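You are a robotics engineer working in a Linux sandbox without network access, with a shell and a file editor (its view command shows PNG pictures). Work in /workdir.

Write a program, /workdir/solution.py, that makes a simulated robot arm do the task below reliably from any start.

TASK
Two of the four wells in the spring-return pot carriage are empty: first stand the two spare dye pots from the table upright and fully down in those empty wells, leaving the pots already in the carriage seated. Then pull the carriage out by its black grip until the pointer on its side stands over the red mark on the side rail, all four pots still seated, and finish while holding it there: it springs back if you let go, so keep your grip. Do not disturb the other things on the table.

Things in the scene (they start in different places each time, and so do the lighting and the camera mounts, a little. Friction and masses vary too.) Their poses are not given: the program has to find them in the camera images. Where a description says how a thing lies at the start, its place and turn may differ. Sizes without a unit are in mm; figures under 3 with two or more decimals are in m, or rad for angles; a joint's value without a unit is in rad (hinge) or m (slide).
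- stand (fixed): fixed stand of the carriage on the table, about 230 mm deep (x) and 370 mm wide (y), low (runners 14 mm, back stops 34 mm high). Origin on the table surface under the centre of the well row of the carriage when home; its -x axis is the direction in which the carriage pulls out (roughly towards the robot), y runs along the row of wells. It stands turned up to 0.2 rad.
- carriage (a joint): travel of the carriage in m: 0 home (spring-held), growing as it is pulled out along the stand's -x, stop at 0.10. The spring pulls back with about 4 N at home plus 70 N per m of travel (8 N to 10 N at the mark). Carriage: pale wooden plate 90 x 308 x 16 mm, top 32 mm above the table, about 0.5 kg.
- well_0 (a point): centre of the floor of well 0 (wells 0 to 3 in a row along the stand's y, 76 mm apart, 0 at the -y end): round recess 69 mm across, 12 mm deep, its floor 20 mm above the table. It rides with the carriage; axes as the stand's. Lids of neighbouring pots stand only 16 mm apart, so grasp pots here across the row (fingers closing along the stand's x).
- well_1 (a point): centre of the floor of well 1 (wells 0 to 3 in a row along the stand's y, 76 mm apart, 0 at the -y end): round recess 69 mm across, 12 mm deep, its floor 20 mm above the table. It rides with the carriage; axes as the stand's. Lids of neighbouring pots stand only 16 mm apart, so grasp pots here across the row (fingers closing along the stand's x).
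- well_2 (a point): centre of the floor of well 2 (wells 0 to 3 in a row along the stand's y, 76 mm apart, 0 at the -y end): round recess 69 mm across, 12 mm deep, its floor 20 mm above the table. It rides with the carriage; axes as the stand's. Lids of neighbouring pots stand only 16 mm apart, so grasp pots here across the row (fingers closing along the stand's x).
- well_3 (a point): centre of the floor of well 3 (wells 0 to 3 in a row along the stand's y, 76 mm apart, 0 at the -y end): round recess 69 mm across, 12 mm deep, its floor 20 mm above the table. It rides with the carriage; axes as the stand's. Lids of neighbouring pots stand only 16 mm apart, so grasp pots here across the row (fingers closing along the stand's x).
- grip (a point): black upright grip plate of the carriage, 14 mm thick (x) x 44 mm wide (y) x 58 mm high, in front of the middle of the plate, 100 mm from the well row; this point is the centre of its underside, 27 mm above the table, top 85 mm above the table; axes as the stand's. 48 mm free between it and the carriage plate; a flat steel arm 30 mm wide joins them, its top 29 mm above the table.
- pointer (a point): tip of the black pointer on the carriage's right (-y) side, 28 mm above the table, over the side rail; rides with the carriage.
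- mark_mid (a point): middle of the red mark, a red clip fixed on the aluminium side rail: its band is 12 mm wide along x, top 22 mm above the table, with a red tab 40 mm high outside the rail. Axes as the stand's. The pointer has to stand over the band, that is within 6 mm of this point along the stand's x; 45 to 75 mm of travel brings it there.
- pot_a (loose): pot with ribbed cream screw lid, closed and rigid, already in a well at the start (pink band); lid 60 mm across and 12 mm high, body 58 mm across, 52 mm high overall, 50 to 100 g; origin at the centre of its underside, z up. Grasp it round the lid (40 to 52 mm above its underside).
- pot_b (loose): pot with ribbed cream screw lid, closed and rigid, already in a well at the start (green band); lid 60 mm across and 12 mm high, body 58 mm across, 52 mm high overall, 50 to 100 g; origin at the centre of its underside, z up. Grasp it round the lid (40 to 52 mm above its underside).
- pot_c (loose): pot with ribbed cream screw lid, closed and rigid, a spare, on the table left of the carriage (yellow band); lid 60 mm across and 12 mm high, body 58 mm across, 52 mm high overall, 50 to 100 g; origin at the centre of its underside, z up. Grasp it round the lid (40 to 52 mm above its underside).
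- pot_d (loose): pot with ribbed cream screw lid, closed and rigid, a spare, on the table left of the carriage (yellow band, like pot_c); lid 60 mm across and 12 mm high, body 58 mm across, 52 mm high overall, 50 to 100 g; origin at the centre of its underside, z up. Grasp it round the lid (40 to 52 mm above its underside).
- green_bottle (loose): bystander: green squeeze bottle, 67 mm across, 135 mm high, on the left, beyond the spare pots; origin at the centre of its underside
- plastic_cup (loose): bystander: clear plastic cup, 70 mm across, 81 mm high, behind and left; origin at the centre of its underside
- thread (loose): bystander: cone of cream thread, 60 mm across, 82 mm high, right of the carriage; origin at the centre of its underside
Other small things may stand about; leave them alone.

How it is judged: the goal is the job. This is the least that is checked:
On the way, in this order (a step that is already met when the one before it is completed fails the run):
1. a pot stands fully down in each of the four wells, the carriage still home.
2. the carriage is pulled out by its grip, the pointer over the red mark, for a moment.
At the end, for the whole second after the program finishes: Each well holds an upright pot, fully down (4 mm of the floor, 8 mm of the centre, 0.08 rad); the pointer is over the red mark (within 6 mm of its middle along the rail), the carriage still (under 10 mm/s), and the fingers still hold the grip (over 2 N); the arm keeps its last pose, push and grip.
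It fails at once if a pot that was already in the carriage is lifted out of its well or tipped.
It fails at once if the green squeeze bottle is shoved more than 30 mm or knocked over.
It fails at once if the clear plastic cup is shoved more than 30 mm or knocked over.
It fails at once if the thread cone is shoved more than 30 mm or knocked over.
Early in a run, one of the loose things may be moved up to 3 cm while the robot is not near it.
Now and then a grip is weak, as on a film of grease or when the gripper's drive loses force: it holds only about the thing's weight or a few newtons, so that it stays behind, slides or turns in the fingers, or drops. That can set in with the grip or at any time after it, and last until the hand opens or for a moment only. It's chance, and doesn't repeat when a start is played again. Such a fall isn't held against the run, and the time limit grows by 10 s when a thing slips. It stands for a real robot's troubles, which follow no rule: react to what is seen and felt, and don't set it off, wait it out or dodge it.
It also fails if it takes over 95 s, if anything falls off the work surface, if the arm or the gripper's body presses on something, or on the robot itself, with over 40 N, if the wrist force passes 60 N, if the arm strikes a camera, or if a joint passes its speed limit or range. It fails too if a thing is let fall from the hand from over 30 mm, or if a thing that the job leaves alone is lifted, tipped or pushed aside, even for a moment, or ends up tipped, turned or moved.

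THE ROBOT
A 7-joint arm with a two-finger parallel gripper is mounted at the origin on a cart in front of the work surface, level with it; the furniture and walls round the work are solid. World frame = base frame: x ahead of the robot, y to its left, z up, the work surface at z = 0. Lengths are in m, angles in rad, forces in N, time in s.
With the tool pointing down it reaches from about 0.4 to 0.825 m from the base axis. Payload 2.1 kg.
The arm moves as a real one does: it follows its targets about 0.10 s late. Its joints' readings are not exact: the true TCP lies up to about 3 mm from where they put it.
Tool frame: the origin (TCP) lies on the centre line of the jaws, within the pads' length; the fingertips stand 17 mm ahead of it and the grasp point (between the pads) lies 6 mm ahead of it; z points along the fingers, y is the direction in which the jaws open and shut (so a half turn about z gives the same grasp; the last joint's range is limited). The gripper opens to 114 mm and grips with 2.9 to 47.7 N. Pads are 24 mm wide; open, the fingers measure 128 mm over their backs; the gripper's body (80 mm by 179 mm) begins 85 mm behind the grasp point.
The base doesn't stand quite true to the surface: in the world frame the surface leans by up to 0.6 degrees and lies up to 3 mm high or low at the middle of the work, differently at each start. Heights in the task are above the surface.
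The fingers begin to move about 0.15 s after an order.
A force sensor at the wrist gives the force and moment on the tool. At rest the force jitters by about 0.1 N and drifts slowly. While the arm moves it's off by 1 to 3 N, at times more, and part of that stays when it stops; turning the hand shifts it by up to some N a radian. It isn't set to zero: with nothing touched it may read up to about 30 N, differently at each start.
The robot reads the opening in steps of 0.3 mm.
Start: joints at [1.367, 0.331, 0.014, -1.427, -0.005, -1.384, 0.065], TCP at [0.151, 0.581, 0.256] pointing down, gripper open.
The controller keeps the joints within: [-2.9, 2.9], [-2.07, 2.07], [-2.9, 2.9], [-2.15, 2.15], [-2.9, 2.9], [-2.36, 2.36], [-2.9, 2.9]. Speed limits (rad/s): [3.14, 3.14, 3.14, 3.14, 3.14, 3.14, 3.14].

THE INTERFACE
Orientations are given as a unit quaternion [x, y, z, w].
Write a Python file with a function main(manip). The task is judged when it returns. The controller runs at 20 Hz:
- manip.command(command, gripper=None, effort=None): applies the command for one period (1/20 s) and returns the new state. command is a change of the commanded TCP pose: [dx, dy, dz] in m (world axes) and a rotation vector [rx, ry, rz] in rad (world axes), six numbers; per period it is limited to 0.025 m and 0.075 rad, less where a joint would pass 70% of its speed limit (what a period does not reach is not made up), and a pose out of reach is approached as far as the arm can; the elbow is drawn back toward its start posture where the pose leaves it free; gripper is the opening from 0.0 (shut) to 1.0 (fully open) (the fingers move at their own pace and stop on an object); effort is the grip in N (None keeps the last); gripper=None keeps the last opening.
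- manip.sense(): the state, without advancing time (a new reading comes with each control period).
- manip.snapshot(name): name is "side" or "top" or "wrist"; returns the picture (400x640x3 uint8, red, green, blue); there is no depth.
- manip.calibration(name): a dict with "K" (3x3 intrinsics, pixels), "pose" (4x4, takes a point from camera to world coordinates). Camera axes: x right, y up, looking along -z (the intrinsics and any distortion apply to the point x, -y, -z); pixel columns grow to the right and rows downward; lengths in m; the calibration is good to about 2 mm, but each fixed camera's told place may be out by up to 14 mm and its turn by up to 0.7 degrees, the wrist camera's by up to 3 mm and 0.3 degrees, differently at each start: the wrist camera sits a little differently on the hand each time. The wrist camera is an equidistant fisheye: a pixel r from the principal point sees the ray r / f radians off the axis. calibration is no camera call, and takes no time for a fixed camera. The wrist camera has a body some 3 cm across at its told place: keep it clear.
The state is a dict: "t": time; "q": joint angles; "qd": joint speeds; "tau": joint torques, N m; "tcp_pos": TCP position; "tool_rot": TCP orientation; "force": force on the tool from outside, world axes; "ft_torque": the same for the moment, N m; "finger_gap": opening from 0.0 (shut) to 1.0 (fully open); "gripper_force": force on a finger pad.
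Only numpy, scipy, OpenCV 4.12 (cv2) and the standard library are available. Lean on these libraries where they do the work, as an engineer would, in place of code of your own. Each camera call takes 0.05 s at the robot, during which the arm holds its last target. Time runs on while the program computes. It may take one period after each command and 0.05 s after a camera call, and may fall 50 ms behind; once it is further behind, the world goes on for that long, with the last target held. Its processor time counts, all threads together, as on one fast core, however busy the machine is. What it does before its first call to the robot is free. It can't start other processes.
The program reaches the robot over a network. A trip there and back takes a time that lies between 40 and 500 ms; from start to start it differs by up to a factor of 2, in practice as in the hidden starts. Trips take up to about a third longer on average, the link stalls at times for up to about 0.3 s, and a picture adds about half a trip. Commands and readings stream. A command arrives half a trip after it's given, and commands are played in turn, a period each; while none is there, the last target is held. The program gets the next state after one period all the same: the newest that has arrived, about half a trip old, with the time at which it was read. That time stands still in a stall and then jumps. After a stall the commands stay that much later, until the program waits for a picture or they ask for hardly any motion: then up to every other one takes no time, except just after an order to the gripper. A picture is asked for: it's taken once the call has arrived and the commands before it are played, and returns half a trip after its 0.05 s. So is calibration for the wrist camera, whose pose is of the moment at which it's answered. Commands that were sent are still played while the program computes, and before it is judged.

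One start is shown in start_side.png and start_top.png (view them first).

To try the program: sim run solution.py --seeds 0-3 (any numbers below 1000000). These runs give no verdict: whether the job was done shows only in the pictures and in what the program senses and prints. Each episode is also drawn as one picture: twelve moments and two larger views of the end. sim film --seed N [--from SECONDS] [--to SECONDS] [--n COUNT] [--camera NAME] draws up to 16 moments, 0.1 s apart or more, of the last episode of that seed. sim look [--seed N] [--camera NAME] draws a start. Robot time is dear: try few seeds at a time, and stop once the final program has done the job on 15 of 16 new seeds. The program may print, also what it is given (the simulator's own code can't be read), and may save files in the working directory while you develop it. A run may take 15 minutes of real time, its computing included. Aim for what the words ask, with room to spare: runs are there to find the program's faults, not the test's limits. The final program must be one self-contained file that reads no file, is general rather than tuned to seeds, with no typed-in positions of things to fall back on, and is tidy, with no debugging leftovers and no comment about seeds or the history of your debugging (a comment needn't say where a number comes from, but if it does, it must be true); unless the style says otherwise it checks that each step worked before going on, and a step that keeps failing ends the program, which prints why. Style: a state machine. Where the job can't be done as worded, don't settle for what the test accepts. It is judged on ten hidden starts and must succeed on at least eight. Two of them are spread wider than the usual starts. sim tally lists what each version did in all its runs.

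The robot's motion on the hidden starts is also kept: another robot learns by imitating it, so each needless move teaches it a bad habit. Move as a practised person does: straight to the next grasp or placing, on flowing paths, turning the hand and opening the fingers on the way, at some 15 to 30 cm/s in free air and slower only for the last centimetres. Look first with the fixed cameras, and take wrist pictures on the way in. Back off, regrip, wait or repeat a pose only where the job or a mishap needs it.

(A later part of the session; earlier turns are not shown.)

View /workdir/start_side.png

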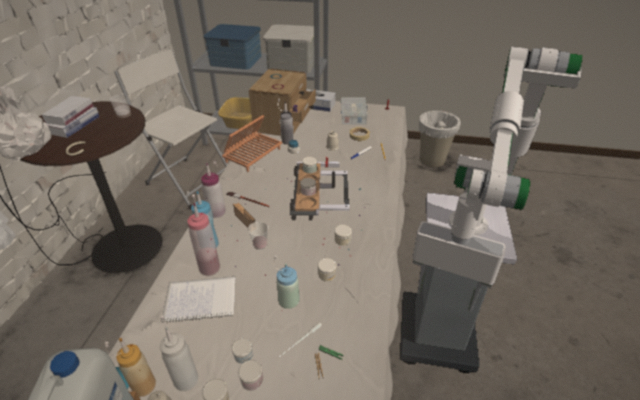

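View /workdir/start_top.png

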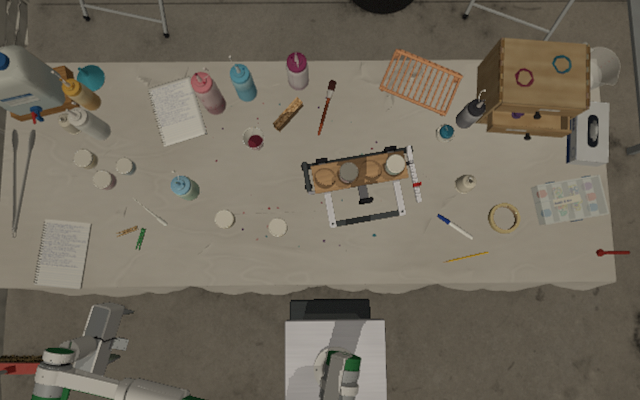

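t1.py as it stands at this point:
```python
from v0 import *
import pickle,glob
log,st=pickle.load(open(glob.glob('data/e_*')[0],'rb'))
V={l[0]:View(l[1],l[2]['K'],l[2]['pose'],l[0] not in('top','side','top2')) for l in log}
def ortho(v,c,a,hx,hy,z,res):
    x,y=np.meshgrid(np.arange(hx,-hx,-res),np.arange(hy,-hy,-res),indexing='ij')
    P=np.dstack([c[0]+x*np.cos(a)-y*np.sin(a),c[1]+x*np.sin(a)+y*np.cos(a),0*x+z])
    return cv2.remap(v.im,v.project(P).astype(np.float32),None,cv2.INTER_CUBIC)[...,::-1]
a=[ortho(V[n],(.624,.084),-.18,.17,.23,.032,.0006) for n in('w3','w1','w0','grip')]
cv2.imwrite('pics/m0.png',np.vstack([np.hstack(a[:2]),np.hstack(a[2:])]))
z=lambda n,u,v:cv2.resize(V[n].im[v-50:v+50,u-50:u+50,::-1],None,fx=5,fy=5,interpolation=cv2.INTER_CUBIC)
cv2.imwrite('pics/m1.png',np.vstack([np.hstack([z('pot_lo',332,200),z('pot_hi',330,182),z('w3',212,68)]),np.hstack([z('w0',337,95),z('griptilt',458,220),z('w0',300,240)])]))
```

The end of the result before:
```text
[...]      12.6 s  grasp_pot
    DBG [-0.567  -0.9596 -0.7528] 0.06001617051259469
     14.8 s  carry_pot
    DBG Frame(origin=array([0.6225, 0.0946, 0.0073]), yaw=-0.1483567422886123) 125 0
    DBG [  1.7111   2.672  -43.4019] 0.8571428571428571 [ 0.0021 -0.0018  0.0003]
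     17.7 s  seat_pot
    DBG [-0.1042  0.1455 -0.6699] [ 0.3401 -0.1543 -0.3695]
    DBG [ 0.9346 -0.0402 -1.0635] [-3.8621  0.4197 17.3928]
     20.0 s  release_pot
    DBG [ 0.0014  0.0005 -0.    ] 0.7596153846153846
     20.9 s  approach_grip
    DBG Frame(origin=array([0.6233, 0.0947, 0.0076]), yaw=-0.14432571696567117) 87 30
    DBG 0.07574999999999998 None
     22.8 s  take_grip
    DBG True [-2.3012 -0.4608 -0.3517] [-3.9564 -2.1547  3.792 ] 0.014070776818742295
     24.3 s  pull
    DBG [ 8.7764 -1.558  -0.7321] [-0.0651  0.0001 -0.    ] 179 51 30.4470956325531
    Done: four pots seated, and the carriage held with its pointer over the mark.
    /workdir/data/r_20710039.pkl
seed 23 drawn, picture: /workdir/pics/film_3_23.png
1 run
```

```bash
cd /workdir; cat > show.py <<'E'
import sys,pickle,cv2,numpy as np
np.set_printoptions(precision=4,suppress=True,linewidth=160)
pics,cmds,cal=pickle.load(open(sys.argv[1],'rb'))
ims=[]
for n,im,s,st,k in pics:
    im=im[...,::-1].copy(); cv2.putText(im,f"{st} {s['t']:.1f} qd{np.abs(s['qd']).max():.3f}",(5,390),0,.6,(0,0,255),2); ims.append(im)
while len(ims)%3: ims.append(ims[0]*0)
cv2.imwrite('pics/m0.png',np.vstack([np.hstack(ims[i:i+3]) for i in range(0,len(ims),3)]))
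if len(sys.argv)>2:
    p=cal['wrist'][1]['tcp_pos'].copy()
    for c,g,e,s in cmds:
        p+=c[:3]
        if float(sys.argv[2])<=s['t']<=float(sys.argv[3]): print('%.2f'%s['t'],(p*1e3).round(1),(s['tcp_pos']*1e3).round(1),(s['force']-cal['wrist'][1]['force']).round(1),'%.1f %.1f qd %.3f'%(s['finger_gap']*114,s['gripper_force'],abs(s['qd']).max()),g if g is not None else '')
E
python3 show.py data/r_20710039.pkl 3 11;python3 show.py data/r_20710039.pkl 23.5 28
```

View /workdir/pics/m0.png

```text
3.03 [505.9 400.5 148.1] [507.7 398.6 150.4] [-1.   1.3  0.4] 84.1 0.0 qd 0.010 
3.08 [505.4 401.2 145.9] [507.7 398.7 150.4] [-0.9  1.3  0.7] 84.1 0.0 qd 0.018 
3.12 [504.7 402.1 142.5] [507.9 398.9 150.3] [-1.   1.   0.7] 84.1 0.0 qd 0.023 
3.17 [503.8 403.5 137.5] [508.2 399.4 150.1] [-1.2  1.3  0.7] 84.1 0.0 qd 0.038 
3.23 [502.8 405.  130.7] [508.6 400.2 149.5] [-0.9  1.6  1. ] 84.1 0.0 qd 0.075 
3.27 [501.7 406.6 122.3] [509.  401.2 148. ] [-1.   1.   1.4] 84.1 0.0 qd 0.130 
3.33 [500.8 407.9 112.6] [508.3 402.1 143.9] [-1.2  2.6  1.5] 84.1 0.0 qd 0.171 
3.38 [500.4 408.5 102.2] [507.7 402.6 138.3] [-1.5  1.9  1.7] 84.1 0.0 qd 0.231 
3.41 [500.4 408.6  91.8] [507.1 403.1 133.7] [-0.3  1.5  0.9] 84.1 0.0 qd 0.277 
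3.47 [500.4 408.6  82. ] [505.6 404.6 123.9] [0.5 1.4 1. ] 84.1 0.0 qd 0.336 
3.52 [500.4 408.6  73.3] [504.2 406.2 112.6] [-1.6  2.2  0.3] 84.1 0.0 qd 0.374 
3.57 [500.4 408.6  66.4] [503.4 407.1 104. ] [-1.9  0.6  0.6] 84.1 0.0 qd 0.386 
3.62 [500.4 408.6  60.9] [502.4 408.   92. ] [-0.8  0.5  0.9] 84.1 0.0 qd 0.371 
3.67 [500.4 408.6  56.5] [501.7 408.6  82.3] [-1.8  1.3  0.5] 84.1 0.0 qd 0.335 
3.73 [500.4 408.6  53.3] [501.2 408.8  73.7] [-0.6  0.3  0.2] 84.1 0.0 qd 0.284 
3.77 [500.4 408.6  51. ] [501.  408.9  67.7] [-1.7  1.5  0.4] 84.1 0.0 qd 0.242 
3.83 [500.4 408.6  49.4] [501.  408.7  61.1] [-1.   1.   0.5] 84.1 0.0 qd 0.186 
3.88 [500.4 408.6  48.3] [501.1 408.5  56.8] [-0.9  0.8  1.1] 84.1 0.0 qd 0.143 
3.92 [500.4 408.6  47.6] [501.4 408.1  53.7] [-1.5  1.3  0.3] 84.1 0.0 qd 0.098 
3.97 [500.4 408.6  47.3] [501.7 407.7  51.9] [-1.2  0.7 -0.2] 84.1 0.0 qd 0.076 
4.03 [500.4 408.6  47.2] [502.3 407.1  50.1] [-1.5  1.1  0.8] 84.1 0.0 qd 0.053 
4.08 [500.4 408.6  47.2] [502.9 406.4  49. ] [-1.4  1.2  1.2] 84.1 0.0 qd 0.037 0.0
4.12 [500.4 408.6  47.2] [503.1 406.   48.3] [-1.   1.6  1.1] 84.1 0.0 qd 0.021 
4.17 [500.4 408.6  47.2] [502.9 406.3  48. ] [-1.   1.2  1. ] 84.1 0.0 qd 0.023 
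4.22 [500.4 408.6  47.2] [502.7 406.5  47.8] [-1.   1.8  0.7] 84.1 0.0 qd 0.019 
4.28 [500.4 408.6  47.2] [502.6 406.7  47.7] [-1.   1.1  0.7] 84.1 0.0 qd 0.017 
4.33 [500.4 408.6  47.2] [502.5 406.7  47.6] [-1.1  1.1  0.5] 82.4 0.0 qd 0.017 
4.38 [500.4 408.6  47.2] [502.4 406.8  47.4] [-1.2  1.1  0.5] 77.5 0.0 qd 0.014 
4.42 [500.4 408.6  47.2] [502.3 406.8  47.3] [-1.2  1.1  0.5] 71.5 0.0 qd 0.016 
4.47 [500.4 408.6  47.2] [502.2 406.8  47.2] [-1.   1.2  0.7] 64.9 0.0 qd 0.017 
4.53 [500.4 408.6  47.2] [501.7 406.6  47.2] [-0.8  1.3  0.7] 60.0 16.0 qd 0.016 
4.57 [500.4 408.6  47.4] [501.7 406.6  47.2] [-1.1  1.4  1.4] 60.0 16.0 qd 0.014 
4.62 [500.4 408.6  48. ] [501.7 406.6  47.1] [-1.   1.4  1.5] 60.0 16.0 qd 0.015 
4.68 [500.4 408.6  49.3] [501.7 406.6  47.1] [-0.8  1.4  2.2] 60.0 16.0 qd 0.014 
4.72 [500.4 408.6  51.7] [501.7 406.6  47.1] [-1.1  1.6  2.6] 60.0 16.0 qd 0.013 
4.77 [500.4 408.6  55.3] [501.7 406.6  47.1] [-1.1  1.4  2.8] 60.0 16.0 qd 0.014 
4.82 [500.4 408.6  60.6] [501.7 406.6  47.1] [-1.   1.6  2.7] 60.0 16.0 qd 0.016 
4.88 [500.4 408.6  67.5] [501.7 406.7  47.4] [-1.4  1.6 -0.4] 60.0 16.0 qd 0.023 
4.92 [500.4 408.6  75.8] [501.7 406.7  48.5] [-1.   1.7 -0.6] 60.0 16.0 qd 0.105 
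4.97 [500.4 408.6  85. ] [500.2 405.5  51.1] [-0.6  1.9 -0.9] 60.0 16.0 qd 0.229 
5.03 [500.4 408.6  94.4] [498.3 403.7  56.6] [-0.1  2.5 -0.9] 60.0 16.0 qd 0.341 
5.05 [500.4 408.6 103.4] [497.9 403.4  58.8] [-1.8  1.6 -0.1] 60.0 16.0 qd 0.287 
5.10 [500.4 408.6 111.9] [498.9 404.1  66.6] [-1.6  2.4  0.3] 60.0 16.0 qd 0.234 
5.17 [500.4 408.4 119.8] [501.3 406.2  80.8] [-1.2  1.6 -1.3] 60.0 16.0 qd 0.231 
5.22 [501.9 405.2 126.6] [502.  406.8  90.5] [ 0.3  1.4 -1.3] 60.0 16.0 qd 0.368 
5.26 [504.6 399.2 131.5] [502.  406.8  96.7] [-0.7  1.4 -0.7] 60.0 16.0 qd 0.351 
5.32 [508.  391.5 135.3] [502.1 406.8 107. ] [-1.5  0.8  0.2] 60.0 16.0 qd 0.317 
5.38 [512.2 382.3 138.5] [502.2 406.7 116.6] [-1.1  1.5 -0.3] 60.0 16.0 qd 0.288 
5.42 [516.9 371.8 141.2] [502.  405.9 123.7] [-0.5  0.7 -0.3] 60.0 16.0 qd 0.227 
5.48 [522.1 360.4 143.4] [504.  401.1 130.2] [-1.6  1.8 -1.4] 60.0 16.0 qd 0.202 
5.53 [527.6 348.2 145.3] [506.9 394.9 133.8] [-2.2  1.9 -0.9] 60.0 16.0 qd 0.234 
5.58 [533.2 335.6 146.7] [511.3 386.3 137.8] [-1.7  1.6 -1.5] 60.0 16.0 qd 0.276 
5.62 [539.  323.  147.9] [517.5 376.4 141.7] [-2.4  2.  -1.7] 60.0 16.0 qd 0.315 
5.68 [544.7 310.3 148.9] [524.6 362.6 145. ] [-2.3  3.4 -0.1] 60.0 16.0 qd 0.347 
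5.72 [550.4 297.6 149.6] [528.5 354.2 146.3] [-2.5  2.1  0.9] 60.0 16.0 qd 0.357 
5.78 [556.1 284.9 150.2] [535.4 339.2 148.3] [-2.5  0.9  0.8] 60.0 16.0 qd 0.375 
5.83 [561.9 272.1 150.6] [541.3 326.3 149.6] [-1.4  1.3 -0.8] 60.0 16.0 qd 0.379 
5.88 [567.6 259.4 151. ] [547.2 313.3 150.6] [-1.5 -1.   1.2] 60.0 16.0 qd 0.387 
5.93 [573.4 246.7 151.2] [554.1 298.  151.5] [-4.5  0.2  1.4] 60.0 16.0 qd 0.395 
5.97 [579.1 234.  151.3] [559. 287. 152.] [-2.   1.4  1.2] 60.0 16.0 qd 0.401 
6.01 [584.8 221.3 151.3] [563.  278.2 152.4] [-3.   1.4  1.1] 60.0 16.0 qd 0.405 
6.06 [590.6 208.5 151.2] [568.9 265.  152.7] [-1.7  2.   0.6] 60.0 16.0 qd 0.411 
6.12 [596.3 195.9 151.1] [575.4 249.3 152.9] [-0.3  0.8  1.9] 60.0 16.0 qd 0.400 
6.17 [601.8 183.6 150.9] [581.3 234.1 153.1] [-0.  -1.   1.1] 60.0 16.0 qd 0.402 
6.21 [607.  172.  150.7] [584.4 225.4 153.1] [ 0.   0.7 -0. ] 60.0 16.0 qd 0.405 
6.28 [611.9 161.2 150.5] [590.5 207.8 153.7] [-2.2  1.4 -0. ] 60.0 16.0 qd 0.409 
6.33 [616.2 151.6 150.2] [595.3 194.8 153.9] [ 0.2 -0.2 -1.8] 60.0 16.0 qd 0.407 
6.38 [619.9 143.4 150. ] [600.5 182.3 153.8] [ 1.4 -0.5 -1.1] 60.0 16.0 qd 0.397 
6.42 [622.9 136.8 149.8] [605.2 172.4 153.8] [-0.9  2.1  0.2] 60.0 16.0 qd 0.384 
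6.47 [625.2 131.8 149.6] [610.5 161.2 153.6] [-0.9  1.1 -1.1] 60.0 16.0 qd 0.358 
6.53 [626.8 128.3 149.5] [616.3 149.5 153.3] [-2.2 -0.8  0.9] 60.0 16.0 qd 0.317 
6.56 [627.8 126.  149.4] [619.4 143.6 153.2] [-2.  -0.6  0.8] 60.0 16.0 qd 0.286 
6.62 [628.4 124.6 149.4] [624.3 133.9 152.7] [-0.7 -1.  -0.1] 60.0 16.0 qd 0.213 
6.67 [628.7 124.  149.3] [626.6 128.6 152.1] [-0.9 -0.   0.8] 60.0 16.0 qd 0.161 
6.72 [628.8 123.8 149.3] [628.3 124.4 151.6] [0.8 0.7 0.1] 60.0 16.0 qd 0.122 
6.77 [628.8 123.8 149.3] [629.3 122.2 151.2] [-0.4 -0.2  0.1] 60.0 16.0 qd 0.087 
7.06 [628.8 123.9 149.3] [630.4 122.6 149.8] [-0.6  0.8 -0.7] 60.0 16.0 qd 0.008 
7.06 [628.6 124.5 149.3] [630.4 122.6 149.8] [-0.6  0.8 -0.7] 60.0 16.0 qd 0.008 
7.06 [628.2 125.7 149.2] [630.4 122.6 149.8] [-0.6  0.8 -0.7] 60.0 16.0 qd 0.008 
7.06 [627.6 127.7 148.6] [630.4 122.6 149.8] [-0.6  0.8 -0.7] 60.0 16.0 qd 0.008 
7.30 [626.7 130.4 146.9] [630.5 122.6 149.6] [-0.8  0.4 -0.5] 60.0 16.0 qd 0.002 
7.36 [625.9 132.8 142.8] [630.5 122.6 149.6] [-0.6  0.4 -0.4] 60.0 16.0 qd 0.001 
7.38 [625.6 133.9 136.5] [630.5 122.6 149.6] [-0.6  0.7 -0.7] 60.0 16.0 qd 0.005 
7.44 [625.6 133.9 128.9] [630.5 122.5 149.6] [-0.9  0.4 -0.6] 60.0 16.0 qd 0.022 
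7.51 [625.6 133.9 120.6] [630.6 122.8 149.5] [-0.3  0.6 -0.4] 60.0 16.0 qd 0.037 
7.53 [625.6 133.9 112.1] [630.6 123.1 149.5] [-0.3  0.3 -0.7] 60.0 16.0 qd 0.049 
7.58 [625.6 133.9 104. ] [630.5 124.  149.4] [-0.3  0.3 -0.9] 60.0 16.0 qd 0.067 
7.65 [625.6 133.9  96.8] [630.9 126.2 148.8] [ 0.9  0.3 -0.1] 60.0 16.0 qd 0.117 
7.70 [625.6 133.9  91. ] [630.7 128.7 146.7] [ 0.3  0.7 -0.1] 60.0 16.0 qd 0.143 
7.74 [625.6 133.9  86.5] [630.  130.6 143.1] [-0.9  0.3 -0.1] 60.0 16.0 qd 0.222 
7.80 [625.6 133.9  82.9] [629.1 133.1 135.3] [-0.8  0.6 -0.1] 60.0 16.0 qd 0.285 
7.85 [625.6 133.9  79.9] [628.2 134.7 127.1] [-2.3  1.3 -1.4] 60.0 16.0 qd 0.312 
7.90 [625.6 133.9  77.3] [627.8 134.5 118.4] [-2.  -0.7 -0.4] 60.0 16.0 qd 0.309 
7.95 [625.6 133.9  74.9] [627.5 134.4 110.1] [-0.2  1.  -1. ] 60.0 16.0 qd 0.302 
8.00 [625.6 133.9  72.8] [627.4 134.2 102.3] [-0.2  1.3 -0.6] 60.0 16.0 qd 0.273 
8.05 [625.6 133.9  71.1] [627.3 133.9  95.5] [ 0.6  1.3 -2.3] 60.0 16.0 qd 0.227 
8.10 [625.6 133.9  69.8] [627.2 133.4  90. ] [-0.7  0.7 -1.7] 60.0 16.0 qd 0.184 
8.15 [625.6 133.9  69. ] [627.3 132.7  85.7] [-0.4  0.5 -0.1] 60.0 16.0 qd 0.152 
8.19 [625.6 133.9  68.5] [627.4 132.3  82.8] [-1.4  0.7 -0.5] 60.0 16.0 qd 0.126 
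8.26 [625.6 133.9  68.4] [627.5 132.4  79. ] [-0.8  1.5 -0.1] 60.0 16.0 qd 0.104 
8.28 [625.6 133.9  68.4] [627.5 132.4  77.8] [-1.1  0.8 -0.5] 60.0 16.0 qd 0.097 
8.35 [625.6 133.9  68.4] [627.5 132.4  74.7] [-0.6  1.  -0.5] 60.0 16.0 qd 0.080 
8.40 [625.6 133.9  68.4] [627.5 132.4  72.7] [-0.6  0.7 -0.4] 60.0 16.0 qd 0.064 
8.44 [625.6 133.9  68.4] [627.5 132.3  71.4] [-0.8  0.5 -0.4] 60.0 16.0 qd 0.052 
8.47 [625.6 133.9  68.4] [627.4 132.3  70.5] [-0.8  0.9 -0.4] 60.0 16.0 qd 0.043 
8.54 [625.6 133.9  68.4] [627.4 132.3  69.4] [-0.5  1.  -0.3] 60.0 16.0 qd 0.021 
8.60 [625.6 133.9  68.3] [627.4 132.3  69. ] [-0.7  0.8 -0.1] 60.0 16.0 qd 0.019 
8.64 [625.6 133.9  67.9] [627.4 132.3  69. ] [-0.6  1.3  0.7] 60.0 16.0 qd 0.018 
8.69 [625.6 133.9  67.5] [627.4 132.3  69. ] [-0.7  1.1  1.1] 60.0 16.0 qd 0.019 
8.75 [625.6 133.9  67. ] [627.4 132.3  69. ] [-0.6  1.2  1.7] 60.0 16.0 qd 0.018 
8.80 [625.6 133.9  66.6] [627.4 132.3  69. ] [-0.8  1.2  2.4] 60.0 16.0 qd 0.017 
8.86 [625.6 133.9  66.2] [627.4 132.3  69. ] [-0.8  1.4  3.2] 60.0 16.0 qd 0.017 
8.91 [625.6 133.9  65.9] [627.4 132.3  69. ] [-0.8  1.3  4.2] 60.0 16.0 qd 0.016 
8.95 [625.6 133.9  65.9] [627.4 132.3  68.9] [-0.8  1.1  4.8] 60.0 16.0 qd 0.016 
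8.99 [625.6 133.9  65.9] [627.4 132.3  68.9] [-0.8  1.3  5.9] 60.0 16.0 qd 0.015 
9.05 [625.6 133.9  65.9] [627.4 132.3  68.9] [-0.8  1.3  7.2] 60.0 16.0 qd 0.014 
9.10 [625.6 133.9  65.9] [627.4 132.3  68.9] [-1.   1.   8.5] 60.0 16.0 qd 0.013 
9.15 [625.6 133.9  65.9] [627.4 132.3  68.9] [-1.4  1.2  9.5] 60.0 16.0 qd 0.012 
9.20 [625.6 133.9  65.9] [627.4 132.3  68.8] [-1.9  1.1 10.8] 60.0 16.0 qd 0.012 
9.25 [625.6 133.9  65.9] [627.4 132.3  68.8] [-2.   1.  11.5] 60.0 16.0 qd 0.011 
9.30 [625.6 133.9  65.9] [627.4 132.3  68.8] [-2.6  0.9 12.3] 60.0 16.0 qd 0.013 
9.36 [625.6 133.9  65.9] [627.4 132.3  68.8] [-2.9  0.9 12.8] 60.0 16.0 qd 0.013 
9.39 [625.6 133.9  65.9] [627.4 132.3  68.8] [-2.8  0.9 13.2] 60.0 16.0 qd 0.012 
9.45 [625.6 133.9  65.9] [627.4 132.3  68.8] [-2.9  0.8 13.7] 60.0 16.0 qd 0.012 
9.51 [625.6 133.9  65.9] [627.4 132.3  68.8] [-3.2  0.6 14. ] 60.0 16.0 qd 0.013 0.736842105263158
9.55 [625.6 133.9  65.9] [627.4 132.3  68.8] [-3.1  0.8 13.8] 60.0 16.0 qd 0.013 
9.60 [625.6 133.9  65.9] [627.4 132.3  68.8] [-3.4  0.9 13.9] 60.0 16.0 qd 0.013 
9.64 [625.6 133.9  65.9] [627.4 132.3  68.8] [-3.3  0.7 13.8] 60.0 16.0 qd 0.013 
9.70 [625.6 133.9  65.9] [627.4 132.3  68.8] [-3.2  0.8 13.9] 60.0 16.0 qd 0.011 
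9.75 [625.6 133.9  65.9] [627.4 132.3  68.8] [-3.1  0.9 13.8] 60.0 16.0 qd 0.012 
9.78 [625.6 133.9  65.9] [627.4 132.3  68.8] [-3.2  0.9 13.9] 60.0 16.0 qd 0.012 
9.85 [625.6 133.9  65.9] [627.4 132.3  68.8] [-3.2  0.7 13.7] 60.0 16.0 qd 0.011 
9.90 [625.6 133.9  65.9] [627.4 132.3  68.8] [-3.1  0.3 11. ] 60.3 4.8 qd 0.031 
9.95 [625.6 133.9  65.9] [628.9 133.3  66.3] [ 0.6  2.3 -1.5] 63.7 0.0 qd 0.075 
10.00 [625.6 133.9  65.9] [626.5 132.4  66. ] [-1.   0.5  0.2] 69.5 0.0 qd 0.185 
10.05 [625.6 133.9  65.9] [625.6 132.   65.5] [-0.6  0.6 -0.1] 75.8 0.0 qd 0.024 
10.10 [625.6 133.9  65.9] [626.  131.6  65.6] [0.3 0.6 0.7] 81.0 0.0 qd 0.026 
10.54 [625.6 133.9  66.1] [627.5 132.3  65.3] [-0.7  0.4  0.3] 84.1 0.0 qd 0.007 0.736842105263158
10.59 [625.6 133.9  66.7] [627.4 132.3  65.4] [-0.8  0.8  0.5] 84.1 0.0 qd 0.003 
10.63 [625.6 133.9  68. ] [627.3 132.3  65.3] [-0.7  0.8  0.2] 84.1 0.0 qd 0.007 
10.68 [625.6 133.9  70.3] [627.2 132.3  65.4] [-0.7  0.6  0.6] 84.1 0.0 qd 0.007 
10.73 [625.6 133.9  74. ] [627.1 132.3  65.3] [-0.7  0.8  0.3] 84.1 0.0 qd 0.013 
10.78 [625.6 133.9  79.2] [626.9 132.2  65.5] [-0.9  1.1 -0.5] 84.1 0.0 qd 0.032 
10.84 [625.6 133.9  86.2] [626.1 132.   66.6] [-0.5  0.8 -0.9] 84.1 0.0 qd 0.079 
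10.89 [625.6 133.9  94.5] [625.1 131.8  68.5] [-0.5  0.7 -0.9] 84.1 0.0 qd 0.150 
10.93 [625.6 133.9 103.6] [624.5 131.6  71.6] [-0.3  0.7 -0.7] 84.1 0.0 qd 0.197 
10.99 [625.6 133.9 112.8] [624.5 131.6  78.2] [-0.4  0.7 -0.6] 84.1 0.0 qd 0.237 
23.52 [522.7 109.9  78.8] [524.6 108.1 105.2] [-1.1 -1.1  1.2] 46.2 0.0 qd 0.370 
23.56 [522.7 109.9  76.8] [524.4 108.1  98.2] [-1.6  0.9  0.4] 45.9 0.0 qd 0.331 
23.62 [522.7 109.9  75.7] [524.2 108.1  89.9] [-1.3  2.6  0.9] 45.9 0.0 qd 0.258 
23.67 [522.7 109.9  75.2] [524.2 108.1  84.5] [-0.7  1.  -0.2] 45.9 0.0 qd 0.195 
23.71 [522.7 109.9  75.1] [524.2 108.1  81.2] [-1.2  0.3 -0.2] 45.9 0.0 qd 0.144 
23.77 [522.7 109.9  75.1] [524.3 108.2  77.9] [-0.3  0.8  0.1] 45.9 0.0 qd 0.078 0.0
23.80 [522.7 109.9  75.1] [524.4 108.2  77.1] [-0.6  0.5 -0.1] 45.9 0.0 qd 0.057 
23.87 [522.7 109.9  75.1] [524.5 108.2  76.1] [-0.6  0.4  0.2] 45.9 0.0 qd 0.022 
23.92 [522.7 109.9  75.1] [524.6 108.3  75.8] [-0.6  0.3  0.6] 45.9 0.0 qd 0.012 
23.97 [522.7 109.9  75.1] [524.7 108.3  75.7] [-0.7  0.2  0.6] 45.9 0.0 qd 0.011 
24.01 [522.7 109.9  75.1] [524.6 108.3  75.7] [-0.9  0.4  0.5] 45.4 0.0 qd 0.010 
24.07 [522.7 109.9  75.1] [524.6 108.3  75.6] [-0.9  0.2  0.6] 40.5 0.0 qd 0.011 
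24.12 [522.7 109.9  75.1] [524.5 108.3  75.5] [-0.9  0.2  0.5] 34.5 0.0 qd 0.010 
24.17 [522.7 109.9  75.1] [524.5 108.3  75.5] [-0.7  0.4  0.6] 28.1 0.0 qd 0.009 
24.22 [522.7 109.9  75.1] [524.4 108.3  75.4] [-0.5  0.6  0.6] 21.2 0.0 qd 0.009 
24.27 [522.7 109.9  75.1] [522.3 108.5  75.2] [-5.7  1.3  3.4] 14.6 1.7 qd 0.126 
24.31 [522.7 109.9  75.1] [522.1 108.6  75.2] [-5.2 -1.5  3.9] 14.1 30.0 qd 0.037 
24.38 [522.6 109.9  75.1] [522.1 108.5  75.2] [-5.6  1.4  4. ] 14.1 30.0 qd 0.009 
24.42 [522.  110.   75.1] [522.1 108.6  75.2] [-5.7 -0.   3.7] 14.1 30.0 qd 0.024 
24.48 [520.7 110.2  75.1] [522.1 108.6  75.2] [-6.   0.2  3.6] 14.1 29.9 qd 0.014 
24.51 [518.4 110.5  75.1] [522.1 108.5  75.2] [-5.8 -0.   3.5] 14.1 29.9 qd 0.011 
24.57 [514.8 111.   75.1] [522.1 108.6  75.2] [-5.6 -0.   4.1] 14.1 29.9 qd 0.012 
24.59 [509.6 111.8  75.1] [522.1 108.6  75.2] [-5.9 -0.   5.1] 14.1 29.9 qd 0.014 
24.67 [502.8 112.8  75.1] [522.  108.6  75.2] [-4.1  0.   8.2] 14.1 29.9 qd 0.079 
24.71 [494.8 113.9  75.1] [522.  108.5  75.2] [-1.1  0.9  5.7] 14.1 30.0 qd 0.144 
24.77 [486.3 115.2  75.1] [521.9 108.6  75.1] [ 1.7 -0.   5.8] 14.1 30.2 qd 0.267 
24.81 [477.8 116.4  75.1] [521.2 108.7  75.2] [ 7.9  1.3 -1.3] 14.1 30.5 qd 0.223 
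24.87 [470.  117.6  75.1] [514.4 109.7  75.1] [ 7.5 -0.6 -2.2] 14.1 30.4 qd 0.323 
24.92 [463.3 118.5  75.1] [506.8 110.9  75.1] [ 6.2 -0.2 -3.3] 14.1 30.4 qd 0.367 
24.97 [457.9 119.3  75.1] [499.1 112.1  75. ] [ 9.   0.  -2.1] 14.1 30.5 qd 0.381 
25.02 [454.  119.9  75.1] [490.9 113.3  75. ] [ 8.9  0.1 -2.5] 14.1 30.5 qd 0.374 
25.06 [451.3 120.3  75.1] [484.3 114.4  75. ] [ 8.7  1.4 -2.4] 14.1 30.5 qd 0.345 
25.11 [449.6 120.5  75.1] [477.2 115.5  74.9] [ 7.6  1.  -3.4] 14.1 30.4 qd 0.295 
25.17 [448.6 120.7  75.1] [470.3 116.5  74.9] [ 7.6  1.  -4.9] 14.1 30.4 qd 0.225 
25.21 [448.  120.8  75.1] [466.6 117.1  74.9] [ 8.4  1.2 -5. ] 14.1 30.4 qd 0.175 
25.27 [447.8 120.8  75.1] [462.8 117.7  74.9] [ 8.5  0.3 -4.8] 14.1 30.4 qd 0.114 
25.32 [447.8 120.8  75.1] [460.7 118.   74.9] [ 8.   0.9 -4.7] 14.1 30.4 qd 0.073
```

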